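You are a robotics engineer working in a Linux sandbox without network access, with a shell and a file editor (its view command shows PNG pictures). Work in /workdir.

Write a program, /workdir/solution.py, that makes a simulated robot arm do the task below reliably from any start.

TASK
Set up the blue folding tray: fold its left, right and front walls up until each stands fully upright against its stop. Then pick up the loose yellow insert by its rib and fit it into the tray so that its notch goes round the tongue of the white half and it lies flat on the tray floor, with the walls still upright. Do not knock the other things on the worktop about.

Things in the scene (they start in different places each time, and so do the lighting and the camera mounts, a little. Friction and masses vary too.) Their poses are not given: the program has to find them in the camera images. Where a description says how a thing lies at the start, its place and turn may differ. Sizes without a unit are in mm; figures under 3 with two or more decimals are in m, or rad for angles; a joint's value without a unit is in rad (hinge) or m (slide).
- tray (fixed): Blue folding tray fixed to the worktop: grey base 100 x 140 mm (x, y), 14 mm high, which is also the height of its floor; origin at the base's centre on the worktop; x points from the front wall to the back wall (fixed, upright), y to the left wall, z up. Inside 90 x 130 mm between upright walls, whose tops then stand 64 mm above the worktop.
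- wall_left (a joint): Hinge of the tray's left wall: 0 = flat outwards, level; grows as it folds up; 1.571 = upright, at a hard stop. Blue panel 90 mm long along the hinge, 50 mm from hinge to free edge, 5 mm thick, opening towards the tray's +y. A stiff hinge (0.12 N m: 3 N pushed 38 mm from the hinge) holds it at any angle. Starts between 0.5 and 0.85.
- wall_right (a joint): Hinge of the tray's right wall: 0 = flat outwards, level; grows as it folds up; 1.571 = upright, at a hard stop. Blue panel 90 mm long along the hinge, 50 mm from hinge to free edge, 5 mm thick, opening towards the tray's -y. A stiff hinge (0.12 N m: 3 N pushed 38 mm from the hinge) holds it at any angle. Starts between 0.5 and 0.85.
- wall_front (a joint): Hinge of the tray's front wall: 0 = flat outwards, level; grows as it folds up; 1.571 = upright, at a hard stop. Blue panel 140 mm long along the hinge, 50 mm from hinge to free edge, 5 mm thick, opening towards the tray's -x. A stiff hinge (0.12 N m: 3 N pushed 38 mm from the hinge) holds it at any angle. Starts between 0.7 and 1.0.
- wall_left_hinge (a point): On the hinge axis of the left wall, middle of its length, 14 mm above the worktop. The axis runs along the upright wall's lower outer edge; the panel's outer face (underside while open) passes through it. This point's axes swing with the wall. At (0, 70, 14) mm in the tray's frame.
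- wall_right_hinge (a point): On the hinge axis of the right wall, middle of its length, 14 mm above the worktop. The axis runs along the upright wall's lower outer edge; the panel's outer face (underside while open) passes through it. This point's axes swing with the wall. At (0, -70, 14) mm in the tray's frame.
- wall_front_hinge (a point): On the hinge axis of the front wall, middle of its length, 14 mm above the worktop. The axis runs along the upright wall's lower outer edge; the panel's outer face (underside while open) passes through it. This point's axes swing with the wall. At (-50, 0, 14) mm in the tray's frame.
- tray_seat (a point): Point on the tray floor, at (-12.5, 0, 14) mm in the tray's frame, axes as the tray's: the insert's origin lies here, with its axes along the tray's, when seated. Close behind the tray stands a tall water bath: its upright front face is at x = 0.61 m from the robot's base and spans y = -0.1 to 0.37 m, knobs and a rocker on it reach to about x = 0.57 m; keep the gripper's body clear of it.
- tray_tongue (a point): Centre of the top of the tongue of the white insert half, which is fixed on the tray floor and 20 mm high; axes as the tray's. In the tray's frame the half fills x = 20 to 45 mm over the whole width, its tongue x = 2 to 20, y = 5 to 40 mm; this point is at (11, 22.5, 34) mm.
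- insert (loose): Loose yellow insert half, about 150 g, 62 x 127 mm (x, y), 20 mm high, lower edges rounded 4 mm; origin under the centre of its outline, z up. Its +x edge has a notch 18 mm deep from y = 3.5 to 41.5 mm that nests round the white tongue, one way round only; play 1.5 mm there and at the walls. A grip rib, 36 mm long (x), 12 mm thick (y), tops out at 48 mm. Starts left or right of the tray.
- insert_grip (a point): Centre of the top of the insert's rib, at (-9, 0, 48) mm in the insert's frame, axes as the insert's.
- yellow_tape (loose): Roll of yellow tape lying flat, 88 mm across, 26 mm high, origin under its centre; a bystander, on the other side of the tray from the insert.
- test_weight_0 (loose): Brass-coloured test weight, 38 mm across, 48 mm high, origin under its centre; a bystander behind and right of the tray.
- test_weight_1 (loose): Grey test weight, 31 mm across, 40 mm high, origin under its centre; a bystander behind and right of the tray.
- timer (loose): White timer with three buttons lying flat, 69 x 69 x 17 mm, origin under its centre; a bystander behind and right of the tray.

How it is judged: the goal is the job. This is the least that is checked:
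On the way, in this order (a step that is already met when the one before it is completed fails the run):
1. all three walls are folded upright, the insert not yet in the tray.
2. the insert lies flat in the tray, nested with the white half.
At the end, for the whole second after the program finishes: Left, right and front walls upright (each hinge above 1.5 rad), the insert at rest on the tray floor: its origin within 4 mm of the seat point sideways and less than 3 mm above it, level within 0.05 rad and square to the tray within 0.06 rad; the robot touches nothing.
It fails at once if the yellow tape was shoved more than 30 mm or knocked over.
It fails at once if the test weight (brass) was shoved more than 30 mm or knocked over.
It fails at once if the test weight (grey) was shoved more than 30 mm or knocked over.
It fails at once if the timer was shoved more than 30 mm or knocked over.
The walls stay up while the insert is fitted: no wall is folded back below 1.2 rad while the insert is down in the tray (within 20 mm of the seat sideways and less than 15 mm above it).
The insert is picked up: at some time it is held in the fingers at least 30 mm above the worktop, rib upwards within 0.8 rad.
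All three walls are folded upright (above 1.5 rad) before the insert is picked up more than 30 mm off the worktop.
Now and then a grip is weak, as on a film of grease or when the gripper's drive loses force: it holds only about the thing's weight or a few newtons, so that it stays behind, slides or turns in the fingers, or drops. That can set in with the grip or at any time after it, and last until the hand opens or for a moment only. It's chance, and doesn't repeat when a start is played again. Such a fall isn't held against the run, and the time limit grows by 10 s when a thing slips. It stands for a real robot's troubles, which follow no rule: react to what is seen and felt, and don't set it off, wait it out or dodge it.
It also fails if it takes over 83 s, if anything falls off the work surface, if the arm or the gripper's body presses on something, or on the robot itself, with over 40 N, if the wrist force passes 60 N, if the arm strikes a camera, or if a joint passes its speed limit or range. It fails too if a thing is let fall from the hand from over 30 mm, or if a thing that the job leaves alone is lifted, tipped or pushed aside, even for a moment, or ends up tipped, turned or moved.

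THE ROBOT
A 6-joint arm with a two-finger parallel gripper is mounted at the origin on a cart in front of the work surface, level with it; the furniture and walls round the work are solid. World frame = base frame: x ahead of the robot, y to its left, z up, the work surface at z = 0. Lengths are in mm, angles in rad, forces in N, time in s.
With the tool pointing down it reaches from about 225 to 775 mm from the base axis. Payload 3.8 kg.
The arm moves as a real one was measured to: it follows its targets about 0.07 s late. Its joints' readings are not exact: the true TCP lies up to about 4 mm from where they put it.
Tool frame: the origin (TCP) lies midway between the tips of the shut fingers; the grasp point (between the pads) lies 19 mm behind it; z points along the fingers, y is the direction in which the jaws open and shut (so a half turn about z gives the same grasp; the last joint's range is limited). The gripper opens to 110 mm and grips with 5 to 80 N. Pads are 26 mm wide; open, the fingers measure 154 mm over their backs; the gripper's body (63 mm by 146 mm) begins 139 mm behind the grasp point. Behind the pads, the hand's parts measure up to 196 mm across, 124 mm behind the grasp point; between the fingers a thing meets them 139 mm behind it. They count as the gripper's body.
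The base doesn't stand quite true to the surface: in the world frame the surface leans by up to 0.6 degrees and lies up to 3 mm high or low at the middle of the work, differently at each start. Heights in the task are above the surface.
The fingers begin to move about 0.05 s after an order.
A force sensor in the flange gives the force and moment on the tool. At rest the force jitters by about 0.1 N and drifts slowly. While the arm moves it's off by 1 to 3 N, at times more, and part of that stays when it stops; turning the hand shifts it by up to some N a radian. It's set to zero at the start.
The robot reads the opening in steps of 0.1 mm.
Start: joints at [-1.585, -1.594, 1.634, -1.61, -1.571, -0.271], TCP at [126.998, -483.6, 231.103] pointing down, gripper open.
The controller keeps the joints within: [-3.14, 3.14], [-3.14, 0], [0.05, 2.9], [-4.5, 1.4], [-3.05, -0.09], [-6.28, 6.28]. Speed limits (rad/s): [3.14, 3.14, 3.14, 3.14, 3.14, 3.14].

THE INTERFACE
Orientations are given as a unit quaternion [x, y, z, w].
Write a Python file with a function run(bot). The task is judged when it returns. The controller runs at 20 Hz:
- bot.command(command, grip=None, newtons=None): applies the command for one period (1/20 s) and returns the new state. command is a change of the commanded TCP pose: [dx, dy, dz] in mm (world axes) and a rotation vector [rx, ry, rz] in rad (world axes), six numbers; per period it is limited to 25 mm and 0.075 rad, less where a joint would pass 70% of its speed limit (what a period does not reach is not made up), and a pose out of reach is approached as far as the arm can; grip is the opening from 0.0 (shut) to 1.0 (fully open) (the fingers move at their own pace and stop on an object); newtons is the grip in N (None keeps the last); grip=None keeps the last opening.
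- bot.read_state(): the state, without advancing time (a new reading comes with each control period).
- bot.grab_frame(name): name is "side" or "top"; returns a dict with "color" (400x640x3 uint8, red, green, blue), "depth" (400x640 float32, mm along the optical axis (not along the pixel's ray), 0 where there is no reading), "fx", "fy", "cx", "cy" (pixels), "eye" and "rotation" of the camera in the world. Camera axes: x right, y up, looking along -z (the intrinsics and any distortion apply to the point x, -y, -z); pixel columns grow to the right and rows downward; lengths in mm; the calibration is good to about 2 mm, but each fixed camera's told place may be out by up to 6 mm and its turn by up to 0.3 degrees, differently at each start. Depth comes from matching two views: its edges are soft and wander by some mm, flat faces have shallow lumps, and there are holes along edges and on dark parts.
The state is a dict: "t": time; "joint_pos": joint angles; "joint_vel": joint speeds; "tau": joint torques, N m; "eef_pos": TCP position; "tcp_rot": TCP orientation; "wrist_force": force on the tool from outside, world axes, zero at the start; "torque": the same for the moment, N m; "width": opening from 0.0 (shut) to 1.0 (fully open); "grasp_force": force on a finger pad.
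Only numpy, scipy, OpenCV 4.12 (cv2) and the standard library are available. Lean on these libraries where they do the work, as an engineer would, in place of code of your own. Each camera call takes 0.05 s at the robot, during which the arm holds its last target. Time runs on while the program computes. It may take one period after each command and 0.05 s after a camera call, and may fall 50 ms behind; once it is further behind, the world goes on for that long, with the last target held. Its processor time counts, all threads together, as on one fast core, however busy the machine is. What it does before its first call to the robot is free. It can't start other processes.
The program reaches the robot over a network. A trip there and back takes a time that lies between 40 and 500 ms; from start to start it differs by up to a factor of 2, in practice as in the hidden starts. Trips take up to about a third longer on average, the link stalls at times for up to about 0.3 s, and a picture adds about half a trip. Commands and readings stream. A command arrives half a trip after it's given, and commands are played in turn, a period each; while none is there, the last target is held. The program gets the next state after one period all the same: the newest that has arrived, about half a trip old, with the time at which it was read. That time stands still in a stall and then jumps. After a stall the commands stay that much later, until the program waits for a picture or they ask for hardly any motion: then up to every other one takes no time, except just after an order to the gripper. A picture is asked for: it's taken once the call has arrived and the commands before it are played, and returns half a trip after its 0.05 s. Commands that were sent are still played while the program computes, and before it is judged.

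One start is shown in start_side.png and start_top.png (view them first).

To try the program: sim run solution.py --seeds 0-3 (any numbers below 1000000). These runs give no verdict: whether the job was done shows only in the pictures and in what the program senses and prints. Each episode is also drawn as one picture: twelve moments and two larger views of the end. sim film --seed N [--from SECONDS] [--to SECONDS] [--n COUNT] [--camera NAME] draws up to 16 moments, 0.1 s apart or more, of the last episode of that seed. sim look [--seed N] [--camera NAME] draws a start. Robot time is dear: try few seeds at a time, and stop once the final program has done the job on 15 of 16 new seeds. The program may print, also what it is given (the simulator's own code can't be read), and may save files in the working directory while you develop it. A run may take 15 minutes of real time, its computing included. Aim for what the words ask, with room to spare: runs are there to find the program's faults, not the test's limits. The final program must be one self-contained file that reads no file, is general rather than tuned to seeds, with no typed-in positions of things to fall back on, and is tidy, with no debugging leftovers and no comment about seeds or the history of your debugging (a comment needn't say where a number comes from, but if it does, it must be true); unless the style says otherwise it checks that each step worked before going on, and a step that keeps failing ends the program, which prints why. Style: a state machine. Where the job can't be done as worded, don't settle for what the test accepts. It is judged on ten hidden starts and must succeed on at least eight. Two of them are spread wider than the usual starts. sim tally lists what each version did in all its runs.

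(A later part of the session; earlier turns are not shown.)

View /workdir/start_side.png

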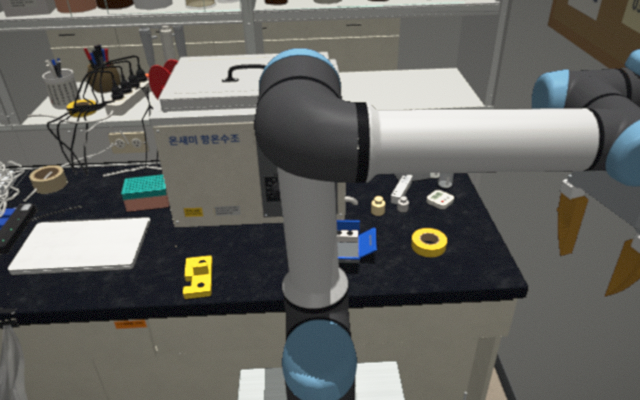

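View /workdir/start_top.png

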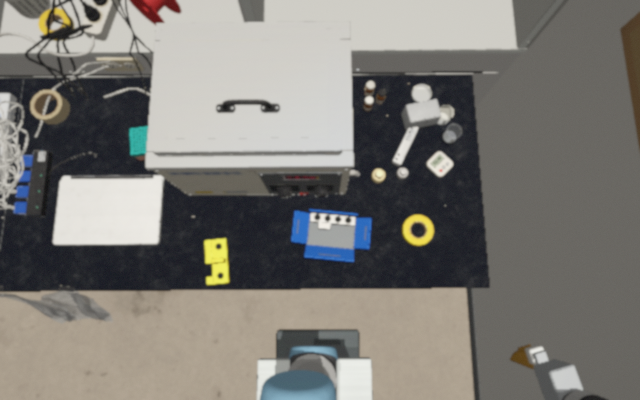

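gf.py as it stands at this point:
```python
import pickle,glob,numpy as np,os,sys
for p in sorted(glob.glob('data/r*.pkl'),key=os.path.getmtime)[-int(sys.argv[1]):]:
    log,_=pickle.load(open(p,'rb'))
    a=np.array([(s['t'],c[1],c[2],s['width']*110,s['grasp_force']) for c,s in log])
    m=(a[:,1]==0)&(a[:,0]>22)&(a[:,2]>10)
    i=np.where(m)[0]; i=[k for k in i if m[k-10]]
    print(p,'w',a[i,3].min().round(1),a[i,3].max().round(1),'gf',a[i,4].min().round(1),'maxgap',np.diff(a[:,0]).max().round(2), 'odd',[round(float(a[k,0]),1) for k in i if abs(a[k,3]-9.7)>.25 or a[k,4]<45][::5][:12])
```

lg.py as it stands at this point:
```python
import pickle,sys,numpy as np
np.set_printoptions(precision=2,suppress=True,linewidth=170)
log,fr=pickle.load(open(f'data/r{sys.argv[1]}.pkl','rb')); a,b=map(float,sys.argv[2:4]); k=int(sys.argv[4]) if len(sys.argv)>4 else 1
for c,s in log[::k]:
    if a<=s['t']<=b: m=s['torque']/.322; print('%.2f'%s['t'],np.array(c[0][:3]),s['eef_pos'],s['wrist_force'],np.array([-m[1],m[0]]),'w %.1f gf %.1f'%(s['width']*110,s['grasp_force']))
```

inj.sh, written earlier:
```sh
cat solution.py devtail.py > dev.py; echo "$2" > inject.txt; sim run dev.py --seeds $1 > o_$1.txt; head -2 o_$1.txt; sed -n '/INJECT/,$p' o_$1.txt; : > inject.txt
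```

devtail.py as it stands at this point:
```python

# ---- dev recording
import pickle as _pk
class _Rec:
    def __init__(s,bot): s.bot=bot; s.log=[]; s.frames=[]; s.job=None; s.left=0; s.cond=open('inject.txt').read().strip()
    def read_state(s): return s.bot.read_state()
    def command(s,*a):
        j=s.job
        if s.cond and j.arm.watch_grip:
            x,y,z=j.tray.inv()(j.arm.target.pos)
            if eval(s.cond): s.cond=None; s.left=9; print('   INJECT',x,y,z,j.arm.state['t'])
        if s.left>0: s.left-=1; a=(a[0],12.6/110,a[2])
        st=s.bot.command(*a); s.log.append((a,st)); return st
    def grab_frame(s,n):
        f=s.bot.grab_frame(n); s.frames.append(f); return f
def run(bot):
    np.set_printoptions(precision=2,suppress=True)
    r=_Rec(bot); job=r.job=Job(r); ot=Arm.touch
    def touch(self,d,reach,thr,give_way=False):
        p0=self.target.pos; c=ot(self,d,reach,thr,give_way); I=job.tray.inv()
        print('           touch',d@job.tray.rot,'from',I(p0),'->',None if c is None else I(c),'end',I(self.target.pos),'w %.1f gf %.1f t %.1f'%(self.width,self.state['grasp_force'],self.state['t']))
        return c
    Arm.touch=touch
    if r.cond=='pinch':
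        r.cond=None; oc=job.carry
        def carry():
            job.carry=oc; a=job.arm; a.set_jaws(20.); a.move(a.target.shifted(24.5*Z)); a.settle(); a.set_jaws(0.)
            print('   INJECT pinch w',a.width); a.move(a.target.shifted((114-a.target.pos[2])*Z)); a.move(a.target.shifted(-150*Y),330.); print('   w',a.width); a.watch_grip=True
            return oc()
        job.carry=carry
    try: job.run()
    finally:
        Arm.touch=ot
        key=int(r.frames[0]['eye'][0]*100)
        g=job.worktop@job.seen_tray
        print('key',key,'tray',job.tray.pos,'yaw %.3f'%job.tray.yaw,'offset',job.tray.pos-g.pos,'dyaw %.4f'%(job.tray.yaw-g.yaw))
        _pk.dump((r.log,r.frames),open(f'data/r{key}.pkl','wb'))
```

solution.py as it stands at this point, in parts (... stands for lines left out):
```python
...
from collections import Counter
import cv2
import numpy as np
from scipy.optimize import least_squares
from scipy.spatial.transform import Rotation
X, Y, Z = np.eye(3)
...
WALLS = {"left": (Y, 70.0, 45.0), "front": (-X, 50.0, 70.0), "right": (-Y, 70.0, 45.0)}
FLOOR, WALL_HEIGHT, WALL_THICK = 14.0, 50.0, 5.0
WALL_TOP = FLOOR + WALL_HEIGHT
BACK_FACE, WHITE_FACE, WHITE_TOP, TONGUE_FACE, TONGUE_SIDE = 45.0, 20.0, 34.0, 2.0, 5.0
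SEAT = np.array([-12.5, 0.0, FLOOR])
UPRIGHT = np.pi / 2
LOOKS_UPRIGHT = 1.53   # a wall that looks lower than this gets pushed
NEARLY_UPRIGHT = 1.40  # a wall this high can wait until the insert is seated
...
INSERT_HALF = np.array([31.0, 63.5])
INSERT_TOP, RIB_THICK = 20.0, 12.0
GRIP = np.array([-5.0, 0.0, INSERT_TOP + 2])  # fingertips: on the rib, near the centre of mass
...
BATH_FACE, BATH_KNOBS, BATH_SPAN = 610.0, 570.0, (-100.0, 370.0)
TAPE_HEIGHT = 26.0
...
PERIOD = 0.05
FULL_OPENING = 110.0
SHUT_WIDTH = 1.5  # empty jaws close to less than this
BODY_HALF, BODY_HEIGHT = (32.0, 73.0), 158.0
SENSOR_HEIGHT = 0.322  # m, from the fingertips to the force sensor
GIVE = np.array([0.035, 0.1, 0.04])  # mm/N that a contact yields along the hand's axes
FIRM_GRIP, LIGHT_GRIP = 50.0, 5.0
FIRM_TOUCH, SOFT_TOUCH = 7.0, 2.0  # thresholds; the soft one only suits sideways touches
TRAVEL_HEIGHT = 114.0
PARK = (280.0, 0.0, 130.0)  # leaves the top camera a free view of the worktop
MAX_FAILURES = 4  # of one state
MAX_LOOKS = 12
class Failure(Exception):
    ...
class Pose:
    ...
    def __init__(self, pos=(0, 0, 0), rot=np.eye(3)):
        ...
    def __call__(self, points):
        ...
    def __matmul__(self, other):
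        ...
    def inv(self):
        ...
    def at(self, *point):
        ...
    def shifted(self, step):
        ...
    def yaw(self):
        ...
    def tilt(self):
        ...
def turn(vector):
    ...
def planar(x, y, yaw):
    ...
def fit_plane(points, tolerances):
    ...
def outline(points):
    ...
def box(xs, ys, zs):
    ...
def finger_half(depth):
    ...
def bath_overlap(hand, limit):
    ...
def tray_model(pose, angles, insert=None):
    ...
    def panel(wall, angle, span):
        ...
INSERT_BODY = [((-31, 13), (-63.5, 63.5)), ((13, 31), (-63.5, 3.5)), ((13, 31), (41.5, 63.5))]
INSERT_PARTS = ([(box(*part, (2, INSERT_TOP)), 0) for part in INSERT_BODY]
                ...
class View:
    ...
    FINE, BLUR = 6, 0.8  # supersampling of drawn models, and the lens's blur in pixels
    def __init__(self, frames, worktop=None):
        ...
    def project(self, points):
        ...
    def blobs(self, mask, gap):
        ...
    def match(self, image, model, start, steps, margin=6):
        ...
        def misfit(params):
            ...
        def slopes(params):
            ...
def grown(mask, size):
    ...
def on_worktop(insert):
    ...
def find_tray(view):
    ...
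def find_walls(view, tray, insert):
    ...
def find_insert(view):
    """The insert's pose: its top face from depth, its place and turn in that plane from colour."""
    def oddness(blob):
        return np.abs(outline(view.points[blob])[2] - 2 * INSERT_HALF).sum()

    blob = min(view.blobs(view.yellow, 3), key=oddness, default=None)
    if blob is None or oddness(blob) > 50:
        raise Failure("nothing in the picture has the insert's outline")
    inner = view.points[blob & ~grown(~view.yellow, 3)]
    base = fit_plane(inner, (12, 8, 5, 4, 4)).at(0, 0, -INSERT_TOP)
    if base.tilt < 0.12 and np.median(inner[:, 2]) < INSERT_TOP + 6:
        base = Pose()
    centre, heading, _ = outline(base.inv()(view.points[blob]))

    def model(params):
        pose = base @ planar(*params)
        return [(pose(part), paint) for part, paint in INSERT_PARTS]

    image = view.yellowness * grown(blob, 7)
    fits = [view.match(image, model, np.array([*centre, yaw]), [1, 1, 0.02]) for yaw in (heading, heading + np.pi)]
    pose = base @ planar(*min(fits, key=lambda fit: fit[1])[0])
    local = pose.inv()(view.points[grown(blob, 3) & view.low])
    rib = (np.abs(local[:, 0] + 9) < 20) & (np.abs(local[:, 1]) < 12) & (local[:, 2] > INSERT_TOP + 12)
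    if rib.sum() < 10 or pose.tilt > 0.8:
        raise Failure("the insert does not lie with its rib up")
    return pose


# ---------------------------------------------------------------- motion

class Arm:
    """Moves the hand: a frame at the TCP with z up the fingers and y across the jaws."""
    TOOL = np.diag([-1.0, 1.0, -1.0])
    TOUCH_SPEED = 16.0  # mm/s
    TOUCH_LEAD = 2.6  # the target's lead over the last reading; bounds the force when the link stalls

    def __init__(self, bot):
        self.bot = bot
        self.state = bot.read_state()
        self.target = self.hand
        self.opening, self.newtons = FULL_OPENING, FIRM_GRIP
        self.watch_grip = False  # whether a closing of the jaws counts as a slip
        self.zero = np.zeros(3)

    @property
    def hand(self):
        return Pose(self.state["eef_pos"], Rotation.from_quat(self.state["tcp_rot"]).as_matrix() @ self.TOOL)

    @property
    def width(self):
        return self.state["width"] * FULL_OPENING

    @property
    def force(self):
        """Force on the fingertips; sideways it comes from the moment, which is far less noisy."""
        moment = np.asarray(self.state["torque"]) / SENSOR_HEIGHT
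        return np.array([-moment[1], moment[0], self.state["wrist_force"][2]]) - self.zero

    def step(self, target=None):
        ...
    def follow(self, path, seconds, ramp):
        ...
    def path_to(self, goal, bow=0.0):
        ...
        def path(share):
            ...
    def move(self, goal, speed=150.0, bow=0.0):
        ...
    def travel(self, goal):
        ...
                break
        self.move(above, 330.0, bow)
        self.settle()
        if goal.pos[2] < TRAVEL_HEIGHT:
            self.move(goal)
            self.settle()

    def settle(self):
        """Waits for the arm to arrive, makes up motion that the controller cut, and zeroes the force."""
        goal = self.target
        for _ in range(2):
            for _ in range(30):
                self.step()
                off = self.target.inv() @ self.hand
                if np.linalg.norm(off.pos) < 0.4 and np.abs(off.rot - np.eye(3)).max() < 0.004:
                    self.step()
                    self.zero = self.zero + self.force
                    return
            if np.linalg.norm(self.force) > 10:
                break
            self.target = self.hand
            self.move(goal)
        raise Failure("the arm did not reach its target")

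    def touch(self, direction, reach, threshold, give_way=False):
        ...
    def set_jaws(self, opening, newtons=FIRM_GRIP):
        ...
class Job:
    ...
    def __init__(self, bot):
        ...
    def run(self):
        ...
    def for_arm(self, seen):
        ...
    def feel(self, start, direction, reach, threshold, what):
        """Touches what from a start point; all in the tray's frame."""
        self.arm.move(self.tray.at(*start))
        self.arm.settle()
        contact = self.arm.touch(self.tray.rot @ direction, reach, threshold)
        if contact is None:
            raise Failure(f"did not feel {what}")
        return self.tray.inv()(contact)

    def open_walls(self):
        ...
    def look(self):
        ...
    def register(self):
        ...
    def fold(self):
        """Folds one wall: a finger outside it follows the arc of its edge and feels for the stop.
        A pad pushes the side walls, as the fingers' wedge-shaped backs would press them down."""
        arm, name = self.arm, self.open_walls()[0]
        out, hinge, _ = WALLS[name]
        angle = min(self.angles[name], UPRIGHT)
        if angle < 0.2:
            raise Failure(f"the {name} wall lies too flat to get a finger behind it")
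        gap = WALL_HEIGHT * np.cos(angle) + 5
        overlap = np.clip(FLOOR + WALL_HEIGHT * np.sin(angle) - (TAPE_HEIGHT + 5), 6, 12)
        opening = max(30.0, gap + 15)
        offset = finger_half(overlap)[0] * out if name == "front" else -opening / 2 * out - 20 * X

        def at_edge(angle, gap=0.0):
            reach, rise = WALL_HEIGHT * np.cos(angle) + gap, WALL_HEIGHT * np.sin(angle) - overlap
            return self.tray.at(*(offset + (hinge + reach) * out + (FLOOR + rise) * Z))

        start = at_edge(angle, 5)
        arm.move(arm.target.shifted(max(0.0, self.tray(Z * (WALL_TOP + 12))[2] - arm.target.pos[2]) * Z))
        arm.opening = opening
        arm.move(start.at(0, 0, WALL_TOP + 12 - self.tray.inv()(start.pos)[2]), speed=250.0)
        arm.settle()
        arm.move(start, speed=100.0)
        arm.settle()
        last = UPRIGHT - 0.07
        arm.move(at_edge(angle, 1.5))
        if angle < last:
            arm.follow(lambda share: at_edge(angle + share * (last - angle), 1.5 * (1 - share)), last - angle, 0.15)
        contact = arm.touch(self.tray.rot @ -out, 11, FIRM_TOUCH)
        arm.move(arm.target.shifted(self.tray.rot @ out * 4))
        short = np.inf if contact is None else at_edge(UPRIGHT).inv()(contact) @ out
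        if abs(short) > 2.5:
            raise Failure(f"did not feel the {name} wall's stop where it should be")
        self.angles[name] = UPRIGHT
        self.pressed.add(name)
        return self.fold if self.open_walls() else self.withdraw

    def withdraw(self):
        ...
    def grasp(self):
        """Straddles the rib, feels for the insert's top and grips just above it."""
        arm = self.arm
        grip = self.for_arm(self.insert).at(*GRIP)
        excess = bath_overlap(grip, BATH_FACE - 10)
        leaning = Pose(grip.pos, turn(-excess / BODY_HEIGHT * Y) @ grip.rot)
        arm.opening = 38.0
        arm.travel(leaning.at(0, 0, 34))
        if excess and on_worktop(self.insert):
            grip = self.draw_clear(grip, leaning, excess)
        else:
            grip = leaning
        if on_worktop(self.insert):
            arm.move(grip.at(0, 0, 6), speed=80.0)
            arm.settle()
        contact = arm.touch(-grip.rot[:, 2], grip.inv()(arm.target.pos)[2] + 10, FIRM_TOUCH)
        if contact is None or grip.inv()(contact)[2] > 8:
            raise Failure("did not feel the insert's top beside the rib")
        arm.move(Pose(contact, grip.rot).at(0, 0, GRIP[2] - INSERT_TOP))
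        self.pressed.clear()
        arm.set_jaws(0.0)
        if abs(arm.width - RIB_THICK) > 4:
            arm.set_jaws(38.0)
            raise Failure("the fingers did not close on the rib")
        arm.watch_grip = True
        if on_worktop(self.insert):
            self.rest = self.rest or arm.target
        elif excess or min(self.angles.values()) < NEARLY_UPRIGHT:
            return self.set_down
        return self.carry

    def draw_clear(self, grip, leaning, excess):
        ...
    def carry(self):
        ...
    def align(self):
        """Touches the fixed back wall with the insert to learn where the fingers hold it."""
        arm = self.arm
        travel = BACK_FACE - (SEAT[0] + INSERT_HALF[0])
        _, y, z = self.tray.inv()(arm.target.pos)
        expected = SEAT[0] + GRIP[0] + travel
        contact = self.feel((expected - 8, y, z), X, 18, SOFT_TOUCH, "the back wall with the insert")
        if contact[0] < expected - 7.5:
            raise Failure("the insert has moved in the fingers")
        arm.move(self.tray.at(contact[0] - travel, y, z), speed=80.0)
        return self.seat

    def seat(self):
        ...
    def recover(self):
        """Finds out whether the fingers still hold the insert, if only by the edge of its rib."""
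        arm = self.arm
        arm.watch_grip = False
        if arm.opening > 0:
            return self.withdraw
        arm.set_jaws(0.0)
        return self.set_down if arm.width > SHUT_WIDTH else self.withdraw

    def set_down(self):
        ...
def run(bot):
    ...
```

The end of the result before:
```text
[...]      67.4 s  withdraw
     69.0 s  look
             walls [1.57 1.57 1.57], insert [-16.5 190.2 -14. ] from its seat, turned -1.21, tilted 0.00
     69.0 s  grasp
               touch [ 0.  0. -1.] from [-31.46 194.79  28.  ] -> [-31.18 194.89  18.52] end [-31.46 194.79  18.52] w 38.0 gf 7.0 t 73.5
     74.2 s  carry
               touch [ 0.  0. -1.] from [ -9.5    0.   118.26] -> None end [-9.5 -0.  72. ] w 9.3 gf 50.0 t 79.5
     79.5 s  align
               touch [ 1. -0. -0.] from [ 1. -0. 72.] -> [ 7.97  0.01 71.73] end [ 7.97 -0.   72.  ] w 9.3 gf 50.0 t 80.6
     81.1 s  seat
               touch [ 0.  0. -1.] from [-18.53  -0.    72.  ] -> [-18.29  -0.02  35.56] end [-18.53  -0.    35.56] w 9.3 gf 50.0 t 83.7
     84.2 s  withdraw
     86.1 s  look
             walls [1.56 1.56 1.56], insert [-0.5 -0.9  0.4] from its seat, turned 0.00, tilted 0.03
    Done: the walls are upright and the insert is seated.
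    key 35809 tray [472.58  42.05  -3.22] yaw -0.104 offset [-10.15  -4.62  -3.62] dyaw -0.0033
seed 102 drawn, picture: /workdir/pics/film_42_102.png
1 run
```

```bash
cd /workdir; python3 gf.py 2; grep -E "failed|INJ" o_102.txt; python3 lg.py 35809 52.9 54.7 2| cut -c1-6,24-; echo; python3 lg.py 31158 44.5 46.3 2| cut -c1-6,24-; echo; python3 lg.py 31158 38.7 44.5 8| cut -c1-6,24-;  python3 lg.py 35809 48.2 52.9 8| cut -c1-6,24-; python3 lg.py 31158 47.8 49 2| cut -c1-6,24-
```

```text
data/r31158.pkl w 0.4 10.4 gf 0.0 maxgap 0.53 odd [29.5, 29.8, 30.0, 30.3, 30.5, 30.8, 31.0, 31.3, 31.5, 31.8, 32.0, 32.3]
data/r35809.pkl w 0.4 12.6 gf 0.0 maxgap 0.66 odd [28.4, 28.6, 28.9, 29.1, 29.4, 29.6, 29.9, 30.1, 30.4, 30.6, 30.9, 31.1]
             carry failed: the insert slipped in the fingers
       INJECT -9.500000000000114 -1.2789769243681803e-13 99.85786199779292 40.075
             carry failed: the insert slipped in the fingers
             align failed: did not feel the back wall with the insert
52.93 9  42.45  68.82] [ 0.1  -0.06 -2.48] [ 0.2  -0.13] w 10.0 gf 23.1
53.03 1] [462.86  42.46  68.61] [-0.52  0.2  -1.62] [-0.49 -0.07] w 10.0 gf 23.1
53.13  ] [467.3   42.03  68.66] [-1.05 -0.47 -2.15] [-0.35 -0.1 ] w 10.0 gf 23.1
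53.23 7  41.36  68.78] [ 0.73 -0.25 -0.8 ] [ 0.58 -0.23] w 10.0 gf 23.1
53.33 6  41.35  68.63] [-0.25 -0.14 -0.77] [-0.04 -0.12] w 10.0 gf 23.1
53.43  ] [473.23  41.37  68.62] [-0.8  -0.31 -0.08] [-0.3  -0.09] w 10.0 gf 23.1
53.53  ] [474.61  41.22  68.68] [-0.03  0.17 -0.96] [-0.05 -0.13] w 10.0 gf 23.1
53.63  ] [476.16  41.05  68.67] [ 0.23 -0.76 -1.96] [-0.07 -0.14] w 10.0 gf 23.1
53.73  ] [477.71  40.88  68.66] [-0.61 -0.18 -1.89] [-0.07 -0.14] w 10.0 gf 23.1
53.83  ] [479.27  40.73  68.67] [-0.4  -0.74 -1.85] [-0.04 -0.18] w 10.0 gf 23.1
53.93  ] [480.83  40.57  68.69] [-0.29 -0.54 -2.  ] [-0.05 -0.11] w 10.0 gf 23.1
54.03  ] [482.38  40.42  68.68] [-0.35 -0.65 -1.89] [-0.03 -0.15] w 10.0 gf 23.1
54.13  ] [483.95  40.23  68.71] [-0.37 -0.45 -2.03] [-0.06 -0.12] w 10.0 gf 23.1
54.23  ] [485.51  40.08  68.71] [-0.37 -0.71 -1.63] [-0.05 -0.14] w 10.0 gf 23.1
54.33  ] [487.05  39.92  68.7 ] [ 0.05 -0.59 -1.65] [-0.06 -0.11] w 10.0 gf 23.1
54.43  ] [488.63  39.75  68.72] [ 0.15 -0.   -0.74] [-0.05 -0.11] w 10.0 gf 23.1
54.53 7  39.61  68.71] [ 0.64 -0.29 -1.79] [-0.   -0.11] w 10.0 gf 23.1
54.63 3  39.51  68.67] [-0.98  0.1  -1.77] [-1.1  -0.04] w 10.0 gf 23.1

44.51 37 -114.51   72.55] [-2.95  0.69 -2.02] [-0.08 -0.06] w 10.4 gf 23.2
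44.61 4] [ 467.64 -114.52   72.09] [-3.79  1.25 -1.93] [-0.36 -0.04] w 10.4 gf 23.2
44.71 1] [ 472.66 -114.81   72.2 ] [-3.79  0.61 -1.63] [-0.17 -0.03] w 10.4 gf 23.2
44.81 62 -115.16   72.32] [-2.73  0.03 -1.94] [ 0.65 -0.12] w 10.4 gf 23.2
44.91 1] [ 477.9  -115.12   72.2 ] [-4.17  0.12 -1.21] [ 0.07 -0.04] w 10.4 gf 23.2
45.01 1] [ 478.7  -115.17   72.25] [-3.86  0.11 -1.33] [-0.01 -0.03] w 10.4 gf 23.2
45.11 1] [ 480.27 -115.27   72.27] [-4.43  0.75 -1.83] [ 0.07 -0.06] w 10.4 gf 23.2
45.21 1] [ 481.88 -115.35   72.28] [-4.31  0.55 -2.15] [ 0.05 -0.02] w 10.4 gf 23.2
45.31 1] [ 483.47 -115.45   72.29] [-4.29  0.52 -1.85] [ 0.06 -0.02] w 10.4 gf 23.2
45.41 1] [ 485.08 -115.55   72.32] [-4.07  0.16 -1.77] [ 0.01 -0.01] w 10.4 gf 23.2
45.51 1] [ 486.61 -115.61   72.31] [-4.52  0.26 -1.98] [-0.78  0.05] w 10.4 gf 23.2
45.61 1] [ 488.18 -115.72   72.31] [-4.74  0.22 -1.23] [-0.92 -0.  ] w 10.4 gf 23.2
45.71 1] [ 489.72 -115.81   72.33] [-5.3   0.22 -1.38] [-1.54  0.05] w 10.3 gf 23.2
45.81 1] [ 491.33 -115.89   72.35] [-4.14 -0.23 -1.25] [-1.07 -0.  ] w 10.3 gf 23.2
45.91 1] [ 492.9  -116.     72.36] [-4.46  0.18 -1.86] [-1.07  0.07] w 10.2 gf 23.2
46.01 1] [ 494.47 -116.07   72.37] [-5.57 -0.44 -1.35] [-1.91  0.03] w 9.1 gf 51.1
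46.11 1] [ 494.77 -116.17   72.17] [-5.96  0.35 -2.65] [-3.08 -0.14] w 8.9 gf 50.0
46.21 4] [ 493.27 -116.     72.33] [-2.53  0.34 -1.92] [ 0.4  -0.02] w 8.9 gf 50.0

38.81   372.48  20.99] [-3.52  0.77  0.43] [ 0.03 -0.26] w 10.4 gf 23.2
39.21 [533.38 372.35  39.  ] [-3.33  0.58 -2.63] [ 0.01 -0.1 ] w 10.4 gf 23.2
39.61 [533.62 372.48  95.55] [-2.91 -0.35 -2.29] [-0.   -0.07] w 10.4 gf 23.2
40.01 0.02] [532.02 361.63 113.79] [-3.72  1.65 -1.69] [0.15 0.76] w 10.4 gf 23.2
40.41 0.03] [516.99 250.43 114.15] [-3.5   0.88 -0.97] [ 0.14 -0.16] w 10.4 gf 23.2
40.81 0.03] [499.22 120.56 114.42] [-2.69  0.58 -1.03] [ 0.05 -0.1 ] w 10.4 gf 23.2
41.21 0.03] [481.46  -9.24 114.69] [-3.88 -0.11 -2.68] [ 0. -0.] w 10.4 gf 23.2
41.61  ] [ 467.59 -109.65  114.85] [-3.89 -0.36 -2.73] [-0.08 -0.88] w 10.4 gf 23.2
42.01  ] [ 466.95 -114.5   112.48] [-2.53  0.29 -1.69] [-0.01 -0.07] w 10.4 gf 23.2
42.41  ] [ 467.02 -114.48  106.05] [-4.09  0.52 -2.23] [ 0.04 -0.04] w 10.4 gf 23.2
42.81  ] [ 467.11 -114.49   99.67] [-3.33  0.17 -2.06] [ 0.03 -0.05] w 10.4 gf 23.2
43.21  ] [ 467.15 -114.5    93.25] [-3.25  0.36 -1.34] [ 0.   -0.02] w 10.4 gf 23.2
43.61  ] [ 467.23 -114.51   86.85] [-4.01  0.59 -1.34] [-0.02 -0.05] w 10.4 gf 23.2
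44.01  ] [ 467.31 -114.52   80.47] [-3.09  0.16 -1.16] [ 0.04 -0.04] w 10.4 gf 23.2
44.41  ] [ 467.38 -114.53   74.08] [-3.4   0.78 -1.66] [-0.   -0.08] w 10.4 gf 23.2
48.33 2  42.69  42.58] [ 0.76 -0.66 -0.07] [-3.42 -0.57] w 9.9 gf 30.1
48.73 [456.51  42.76  45.47] [-0.22 -0.76 -3.38] [-4.37 -0.65] w 10.5 gf 23.1
49.13 [456.86  42.69  98.75] [ 0.5  -1.11 -0.19] [-3.93 -0.62] w 10.0 gf 23.1
49.53 4] [459.01  42.34 114.39] [-0.36 -0.31 -0.99] [-2.51 -0.43] w 10.0 gf 23.1
49.93 8  42.14 114.71] [-0.25 -0.41 -2.22] [-0.06 -0.15] w 10.0 gf 23.1
50.33  ] [462.53  42.12 110.2 ] [ 0.75  0.   -0.75] [-0.07 -0.13] w 10.0 gf 23.1
50.73  ] [462.55  42.17 103.8 ] [ 0.47 -0.84 -1.43] [-0.06 -0.15] w 10.0 gf 23.1
51.13  ] [462.57  42.24  97.4 ] [ 0.16 -0.68 -1.29] [-0.07 -0.13] w 10.0 gf 23.1
51.53  ] [462.6   42.29  91.01] [ 0.2  -0.54 -1.5 ] [-0.04 -0.13] w 10.0 gf 23.1
51.93  ] [462.64  42.34  84.6 ] [-0.59 -0.4  -1.74] [-0.06 -0.11] w 10.0 gf 23.1
52.33  ] [462.66  42.39  78.21] [ 0.2   0.3  -1.45] [-0.05 -0.11] w 10.0 gf 23.1
52.73  ] [462.69  42.43  71.81] [-0.71 -0.05 -2.06] [-0.03 -0.14] w 10.0 gf 23.1
47.81  ] [ 468.32 -114.63   56.29] [-2.    0.82 -0.94] [ 2.16 -0.19] w 8.9 gf 50.0
47.91  ] [ 468.35 -114.63   54.7 ] [-1.46  0.73 -0.9 ] [ 2.06 -0.21] w 8.9 gf 50.0
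48.01  ] [ 468.35 -114.64   53.1 ] [-1.92  0.16 -1.46] [ 2.  -0.2] w 8.9 gf 50.0
48.11  ] [ 468.35 -114.63   51.48] [-2.05  0.14 -2.13] [ 1.96 -0.09] w 8.9 gf 50.0
48.21  ] [ 468.37 -114.63   49.89] [-2.18  0.51 -1.04] [ 2.01 -0.18] w 8.9 gf 50.0
48.31  ] [ 468.4  -114.65   48.3 ] [-2.09 -0.22 -1.14] [ 1.95 -0.1 ] w 8.9 gf 50.0
48.41  ] [ 468.39 -114.64   46.68] [-1.75  0.32 -1.54] [ 1.82 -0.13] w 8.9 gf 50.0
48.51  ] [ 468.37 -114.72   45.22] [-7.07  1.37 11.09] [-2.98  1.09] w 9.0 gf 50.0
48.61 59 -114.9    44.9 ] [-5.01  0.4   7.1 ] [-0.16  0.05] w 9.0 gf 50.0
48.71 36 -114.69   45.84] [-4.22 -0.11 -0.45] [0.04 0.02] w 20.0 gf 0.0
48.81 24 -114.64   45.75] [-3.86  0.11 -0.64] [ 0.02 -0.03] w 28.8 gf 0.0
48.91 24 -114.64   45.74] [-3.77  0.32 -0.56] [ 0.05 -0.07] w 29.8 gf 0.0
```

```bash
cd /workdir; python3 - <<'E'
s=open('solution.py').read()
def rep(a,b):
    global s
    assert s.count(a)==1,a
    s=s.replace(a,b)
rep('''    @property
    def force(self):''','''    @property
    def grip_is_weak(self):
        return self.state["grasp_force"] < 0.7 * self.newtons

    @property
    def force(self):''')
rep('''    def settle(self):
        """Waits for the arm to arrive, makes up motion that the controller cut, and zeroes the force."""''','''    def settle(self, tare=True):
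        """Waits for the arm to arrive and makes up motion that the controller cut; tare zeroes the force."""''')
rep('''                    self.zero = self.zero + self.force
''','''                    if tare:
                        self.zero = self.zero + self.force
''')
rep('''        arm.settle()
        seated =''','''        arm.settle(tare=False)
        seated =''')
rep('''        arm.set_jaws(0.0)
        if abs(arm.width - RIB_THICK) > 4:
            arm.set_jaws(38.0)
            raise Failure("the fingers did not close on the rib")
''','''        for _ in range(3):
            arm.set_jaws(0.0)
            if abs(arm.width - RIB_THICK) < 4 and not arm.grip_is_weak:
                break
            print(f"         poor grip: {arm.width:.1f} mm, {arm.state['grasp_force']:.0f} N")
            arm.set_jaws(38.0)
        else:
            raise Failure("the fingers do not close firmly on the rib")
''')
rep('''to learn where the fingers hold it."""''','''to learn where the fingers hold it.
        In a weak grip that would only turn the insert, which then finds its own way by its rounded edges."""''')
rep('''        contact = self.feel((expected - 8, y, z), X, 18, SOFT_TOUCH, "the back wall with the insert")
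        if contact[0] < expected - 7.5:
            raise Failure("the insert has moved in the fingers")
        arm.move(self.tray.at(contact[0] - travel, y, z), speed=80.0)
''','''        if arm.grip_is_weak:
            print("         weak grip: going by the camera's estimate")
            contact = expected
        else:
            contact = self.feel((expected - 8, y, z), X, 18, SOFT_TOUCH, "the back wall with the insert")[0]
        if contact < expected - 7.5:
            raise Failure("the insert has moved in the fingers")
        arm.move(self.tray.at(contact - travel, y, z), speed=80.0)
''')
open('solution.py','w').write(s)
s=open('devtail.py').read().replace("24.5*Z","21.5*Z")
s=s.replace("    if r.cond=='pinch':","""    if r.cond=='weak':
        r.cond=None; oa=job.align
        def align():
            a=job.arm; print('   INJECT weak'); oc=r.bot.command
            class B:
                grab_frame=staticmethod(bot.grab_frame)
                def command(s,c,g,n): return bot.command(c,g,5.0 if g==0 else n)
            r.bot=B(); job.align=oa
            for _ in range(6): a.step()
            return oa()
        job.align=align
    if r.cond=='pinch':""")
open('devtail.py','w').write(s)
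E
awk 'length>120' solution.py; bash inj.sh 212 pinch; bash inj.sh 13 weak
```

```text
seed 212: ran (63.58 s, 1.57 s of it while the program computed)
  peaks (forces smoothed over 0.04 s; joint_speed as a share of its limit): {'wrist_N': 28.13, 'joint_speed': 0.33}
       INJECT pinch w 8.30524886877828
       w 8.30524886877828
               touch [-0.  0. -1.] from [ -9.5    0.   114.77] -> [-9.36 -0.17 77.3 ] end [-9.51 -0.   77.3 ] w 8.4 gf 50.0 t 35.4
             carry failed: the insert does not pass between the walls
     35.4 s  recover
     35.9 s  set_down
               touch [-0.01  0.   -1.  ] from [ 27.71 482.59  60.54] -> [ 27.38 482.53  42.32] end [ 27.5  482.6   42.31] w 8.3 gf 50.0 t 40.8
     41.3 s  withdraw
     43.8 s  look
             walls [1.57 1.57 1.57], insert [ 44.7 486.3 -14. ] from its seat, turned 0.03, tilted 0.00
     43.8 s  grasp
               touch [-0.  0. -1.] from [ 27.22 486.16  28.  ] -> [ 27.41 486.24  18.51] end [ 27.22 486.16  18.51] w 38.0 gf 9.0 t 48.7
     49.4 s  carry
               touch [-0.  0. -1.] from [ -9.5    0.   114.77] -> None end [-9.5  0.  72. ] w 9.7 gf 50.0 t 55.1
     55.1 s  align
               touch [1. 0. 0.] from [ 1.  0. 72.] -> [ 9.05  0.06 71.73] end [ 9.05  0.   72.  ] w 9.7 gf 50.0 t 56.1
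     56.6 s  seat
               touch [-0.  0. -1.] from [-17.45   0.    72.  ] -> [-17.21  -0.11  36.46] end [-17.45   0.    36.46] w 9.7 gf 50.0 t 59.2
     59.8 s  withdraw
     61.7 s  look
             walls [1.58 1.56 1.56], insert [-1.1 -0.1 -0.9] from its seat, turned -0.00, tilted 0.06
    Done: the walls are upright and the insert is seated.
    key 31158 tray [ 477.81 -115.18    0.34] yaw -0.057 offset [-6.94  0.07  3.68] dyaw 0.0001
seed 212 drawn, picture: /workdir/pics/film_43_212.png
1 run
seed 13: ran (48.76 s, 1.05 s of it while the program computed)
  peaks (forces smoothed over 0.04 s; joint_speed as a share of its limit): {'wrist_N': 20.29, 'joint_speed': 0.36}
       INJECT weak
             weak grip: going by the camera's estimate
     36.6 s  seat
               touch [ 0. -0. -1.] from [-17.5  -0.   72. ] -> [-14.84   0.21  36.02] end [-15.53   0.24  36.02] w 11.6 gf 5.0 t 39.3
     39.8 s  withdraw
     41.9 s  look
             walls [1.57 1.51 1.57], insert [-1.6 -0.1  0.9] from its seat, turned -0.01, tilted 0.01
     41.9 s  fold
               touch [ 1.  0. -0.] from [-65.64   0.    51.91] -> [-60.82   0.01  51.77] end [-60.82   0.    51.91] w 30.0 gf 6.3 t 45.1
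     45.3 s  withdraw
     47.0 s  look
             walls [1.57 1.56 1.57], insert [-0.5 -0.3  0.6] from its seat, turned -0.01, tilted 0.00
    Done: the walls are upright and the insert is seated.
    key 36029 tray [507.53  43.17  -0.94] yaw -0.123 offset [-7.51 -2.68 -7.87] dyaw -0.0015
seed 13 drawn, picture: /workdir/pics/film_44_13.png
1 run
```

```bash
cd /workdir; sim run solution.py --seeds 300-307 > f1.txt; grep -E "^seed.*ran|peaks|failed|grip|walls \[|Done|Giving|rror|set_down" f1.txt | cut -c1-130
```

```text
seed 300: ran (45.58 s, 1.17 s of it while the program computed)
  peaks (forces smoothed over 0.04 s; joint_speed as a share of its limit): {'wrist_N': 26.22, 'joint_speed': 0.61}
             walls [1.57 1.57 1.57], insert [-80.1 279.2 -14. ] from its seat, turned -2.64, tilted 0.00
             walls [1.57 1.56 1.57], insert [-0.7  0.5 -0.3] from its seat, turned 0.00, tilted 0.03
    Done: the walls are upright and the insert is seated.
seed 301: ran (43.43 s, 0.92 s of it while the program computed)
  peaks (forces smoothed over 0.04 s; joint_speed as a share of its limit): {'wrist_N': 22.96, 'joint_speed': 0.55}
             walls [1.57 1.57 1.57], insert [  50.2 -424.4  -14. ] from its seat, turned 1.60, tilted 0.00
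             walls [1.56 1.56 1.54], insert [-0.9 -1.2  0. ] from its seat, turned -0.00, tilted 0.06
    Done: the walls are upright and the insert is seated.
seed 302: ran (45.97 s, 1.18 s of it while the program computed)
  peaks (forces smoothed over 0.04 s; joint_speed as a share of its limit): {'wrist_N': 23.85, 'joint_speed': 0.33}
             walls [1.57 1.57 1.57], insert [ 99.7 487.8 -14. ] from its seat, turned 0.99, tilted 0.00
             walls [1.57 1.57 1.57], insert [-1.1 -0.2  0.1] from its seat, turned 0.00, tilted 0.04
    Done: the walls are upright and the insert is seated.
seed 303: ran (44.01 s, 1.14 s of it while the program computed)
  peaks (forces smoothed over 0.04 s; joint_speed as a share of its limit): {'wrist_N': 30.4, 'joint_speed': 0.35}
             walls [1.57 1.57 1.57], insert [-32.  257.1 -14. ] from its seat, turned 2.02, tilted 0.00
             walls [1.57 1.57 1.57], insert [-0.   0.3 -0.4] from its seat, turned 0.00, tilted 0.03
    Done: the walls are upright and the insert is seated.
seed 304: ran (45.02 s, 1.05 s of it while the program computed)
  peaks (forces smoothed over 0.04 s; joint_speed as a share of its limit): {'wrist_N': 26.35, 'joint_speed': 0.39}
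             walls [1.57 1.57 1.57], insert [-73.  190.8 -14. ] from its seat, turned -2.98, tilted 0.00
             walls [1.57 1.55 1.56], insert [ 1.3  0.  -0.8] from its seat, turned -0.01, tilted 0.03
    Done: the walls are upright and the insert is seated.
seed 305: ran (43.6 s, 1.18 s of it while the program computed)
  peaks (forces smoothed over 0.04 s; joint_speed as a share of its limit): {'wrist_N': 29.15, 'joint_speed': 0.3}
             walls [1.57 1.57 1.57], insert [  48.4 -257.9  -14. ] from its seat, turned -0.44, tilted 0.00
             walls [1.57 1.57 1.57], insert [-0.1 -0.5  1.1] from its seat, turned -0.00, tilted 0.02
    Done: the walls are upright and the insert is seated.
seed 306: ran (42.33 s, 1.04 s of it while the program computed)
  peaks (forces smoothed over 0.04 s; joint_speed as a share of its limit): {'wrist_N': 31.33, 'joint_speed': 0.4}
             walls [1.57 1.57 1.57], insert [ 130.8 -328.4  -14. ] from its seat, turned 0.90, tilted 0.00
             walls [1.57 1.56 1.57], insert [-0.3 -0.1  0.5] from its seat, turned 0.00, tilted 0.00
    Done: the walls are upright and the insert is seated.
seed 307: ran (45.95 s, 1.1 s of it while the program computed)
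  peaks (forces smoothed over 0.04 s; joint_speed as a share of its limit): {'wrist_N': 23.68, 'joint_speed': 0.43}
             walls [1.57 1.57 1.57], insert [  16.2 -358.3  -14. ] from its seat, turned 3.06, tilted 0.00
             walls [1.58 1.57 1.56], insert [-0.4  0.1 -0.2] from its seat, turned -0.01, tilted 0.01
    Done: the walls are upright and the insert is seated.
```

```bash
cd /workdir; sim run solution.py --seeds 308-315 > f2.txt; grep -E "^seed.*ran|peaks|failed|grip|walls \[|Done|Giving|rror|set_down" f2.txt | cut -c1-130; sim tally | tail -4; python3 -c "
import cv2,numpy as np,glob
o=[cv2.resize(cv2.imread(glob.glob(f'pics/film_*_{s}.png')[0])[830:1020,130:490],None,fx=1.25,fy=1.25,interpolation=cv2.INTER_CUBIC) for s in range(300,316)]
cv2.imwrite('m.png',np.vstack([np.hstack(o[i:i+4]) for i in range(0,16,4)]))"; grep -n -i -E "seed|debug|open\(|pickle" solution.py
```

View /workdir/m.png

```text
seed 308: ran (43.56 s, 1.26 s of it while the program computed)
  peaks (forces smoothed over 0.04 s; joint_speed as a share of its limit): {'wrist_N': 31.23, 'joint_speed': 0.3}
             walls [1.57 1.57 1.57], insert [  18.6 -262.1  -14. ] from its seat, turned -0.76, tilted 0.00
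             walls [1.57 1.57 1.57], insert [-1.3 -0.6 -0.3] from its seat, turned 0.00, tilted 0.05
    Done: the walls are upright and the insert is seated.
seed 309: ran (45.13 s, 0.92 s of it while the program computed)
  peaks (forces smoothed over 0.04 s; joint_speed as a share of its limit): {'wrist_N': 25.49, 'joint_speed': 0.51}
             walls [1.57 1.57 1.57], insert [  41.6 -185.5  -14. ] from its seat, turned 1.47, tilted 0.00
             walls [1.57 1.56 1.57], insert [-0.2 -0.1 -0.3] from its seat, turned 0.00, tilted 0.02
    Done: the walls are upright and the insert is seated.
seed 310: ran (45.72 s, 1.17 s of it while the program computed)
  peaks (forces smoothed over 0.04 s; joint_speed as a share of its limit): {'wrist_N': 31.51, 'joint_speed': 0.31}
             walls [1.57 1.57 1.57], insert [  18.2 -563.4  -14. ] from its seat, turned -0.72, tilted 0.00
             walls [1.57 1.59 1.6 ], insert [ 0.5  0.2 -0.3] from its seat, turned -0.00, tilted 0.04
    Done: the walls are upright and the insert is seated.
seed 311: ran (43.64 s, 0.97 s of it while the program computed)
  peaks (forces smoothed over 0.04 s; joint_speed as a share of its limit): {'wrist_N': 20.28, 'joint_speed': 0.3}
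             walls [1.57 1.57 1.57], insert [  31.4 -374.5  -14. ] from its seat, turned -0.54, tilted 0.00
             poor grip: 10.6 mm, 20 N
             walls [1.58 1.56 1.59], insert [ 0.3 -0.9 -0. ] from its seat, turned -0.01, tilted 0.03
    Done: the walls are upright and the insert is seated.
seed 312: ran (44.27 s, 0.99 s of it while the program computed)
  peaks (forces smoothed over 0.04 s; joint_speed as a share of its limit): {'wrist_N': 28.67, 'joint_speed': 0.56}
             walls [1.57 1.57 1.57], insert [  40.7 -309.5  -14. ] from its seat, turned 1.93, tilted 0.00
             walls [1.57 1.57 1.57], insert [-0.3  0.1  0.2] from its seat, turned -0.00, tilted 0.02
    Done: the walls are upright and the insert is seated.
seed 313: ran (45.61 s, 1.03 s of it while the program computed)
  peaks (forces smoothed over 0.04 s; joint_speed as a share of its limit): {'wrist_N': 28.15, 'joint_speed': 0.55}
             walls [1.57 1.57 1.57], insert [   2.7 -496.8  -14. ] from its seat, turned 1.88, tilted 0.00
             walls [1.57 1.56 1.56], insert [ 0.8 -0.3  0.1] from its seat, turned -0.00, tilted 0.02
    Done: the walls are upright and the insert is seated.
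seed 314: ran (45.2 s, 1.12 s of it while the program computed)
  peaks (forces smoothed over 0.04 s; joint_speed as a share of its limit): {'wrist_N': 28.82, 'joint_speed': 0.63}
             walls [1.57 1.57 1.57], insert [ 54.7 290.5 -14. ] from its seat, turned -1.62, tilted 0.00
             walls [1.57 1.56 1.57], insert [-0.1 -0.2  0.3] from its seat, turned -0.00, tilted 0.05
    Done: the walls are upright and the insert is seated.
seed 315: ran (43.03 s, 1.09 s of it while the program computed)
  peaks (forces smoothed over 0.04 s; joint_speed as a share of its limit): {'wrist_N': 29.34, 'joint_speed': 0.33}
             walls [1.57 1.57 1.57], insert [-70.2 271.6 -14. ] from its seat, turned 0.53, tilted 0.00
             walls [1.57 1.57 1.57], insert [-0.2  0.2  0. ] from its seat, turned 0.00, tilted 0.03
    Done: the walls are upright and the insert is seated.
version 7, solution.py: 16 runs, on seeds 200-215; peak wrist force 35 N, highest fall 0 mm, largest shift of a thing to be left alone 0 mm
version 8, dev.py: 2 runs, on seeds 102,212; peak wrist force 30 N, highest fall 27 mm, largest shift of a thing to be left alone 0 mm
version 9, dev.py: 2 runs, on seeds 13,212; peak wrist force 28 N, highest fall 0 mm, largest shift of a thing to be left alone 0 mm
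version 10, solution.py as it stands: 16 runs, on seeds 300-315; peak wrist force 32 N, highest fall 0 mm, largest shift of a thing to be left alone 0 mm
```

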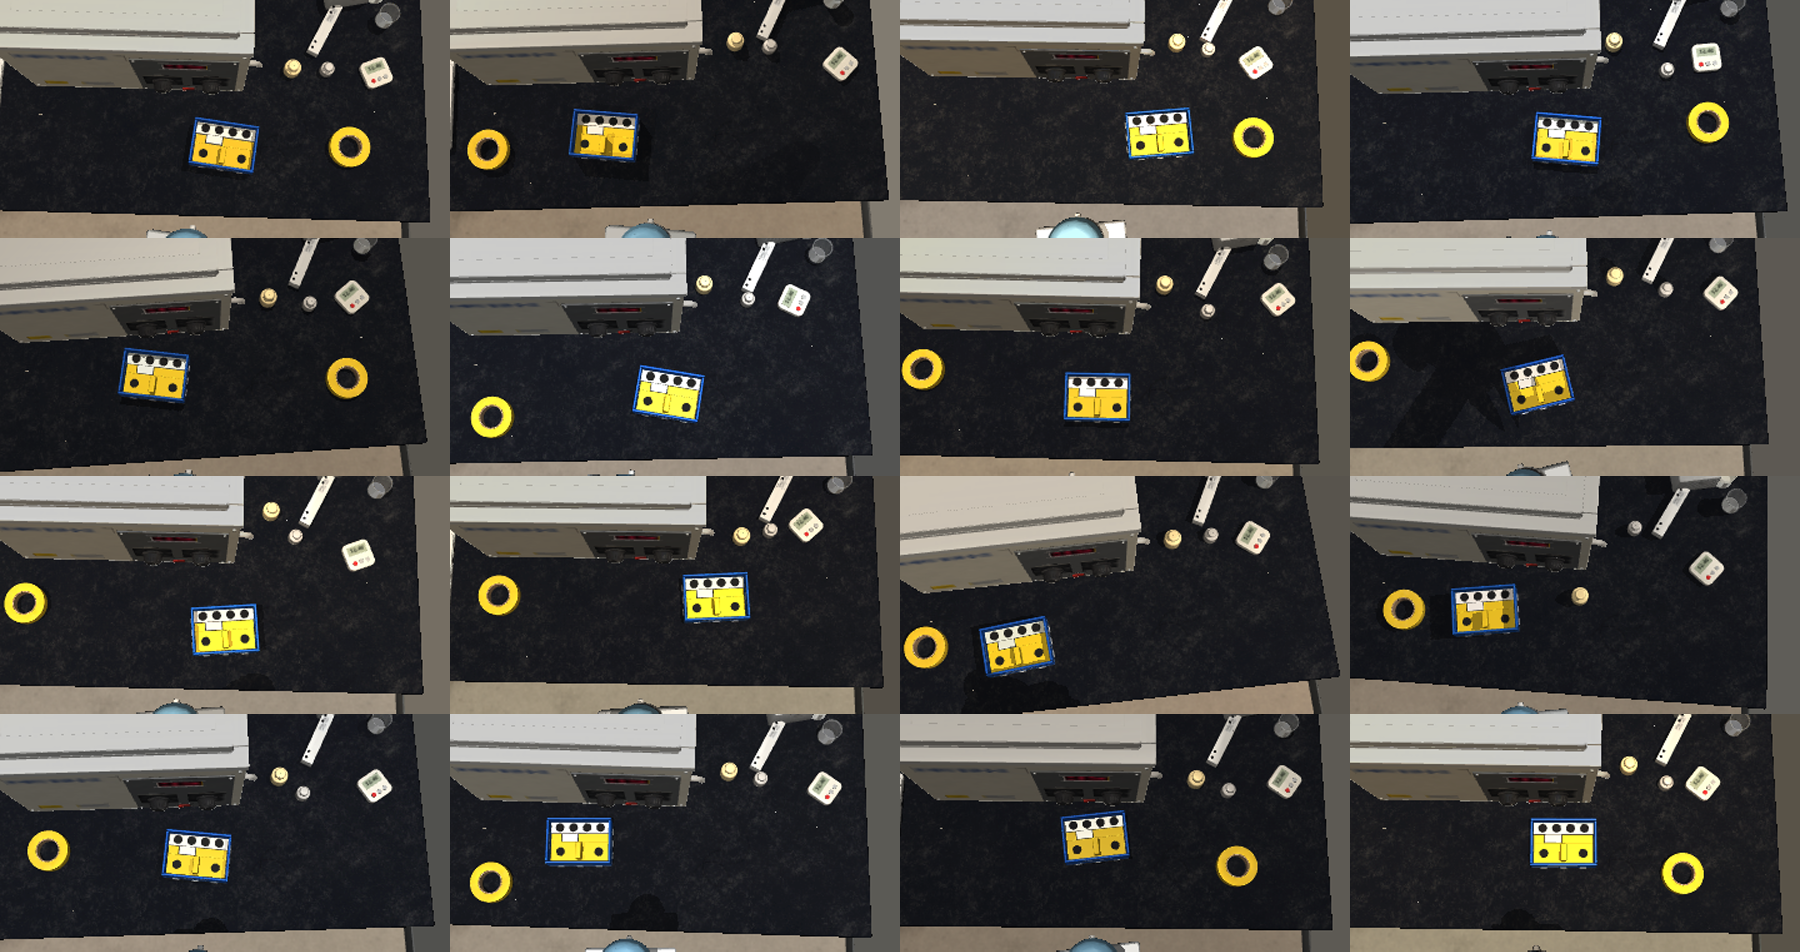

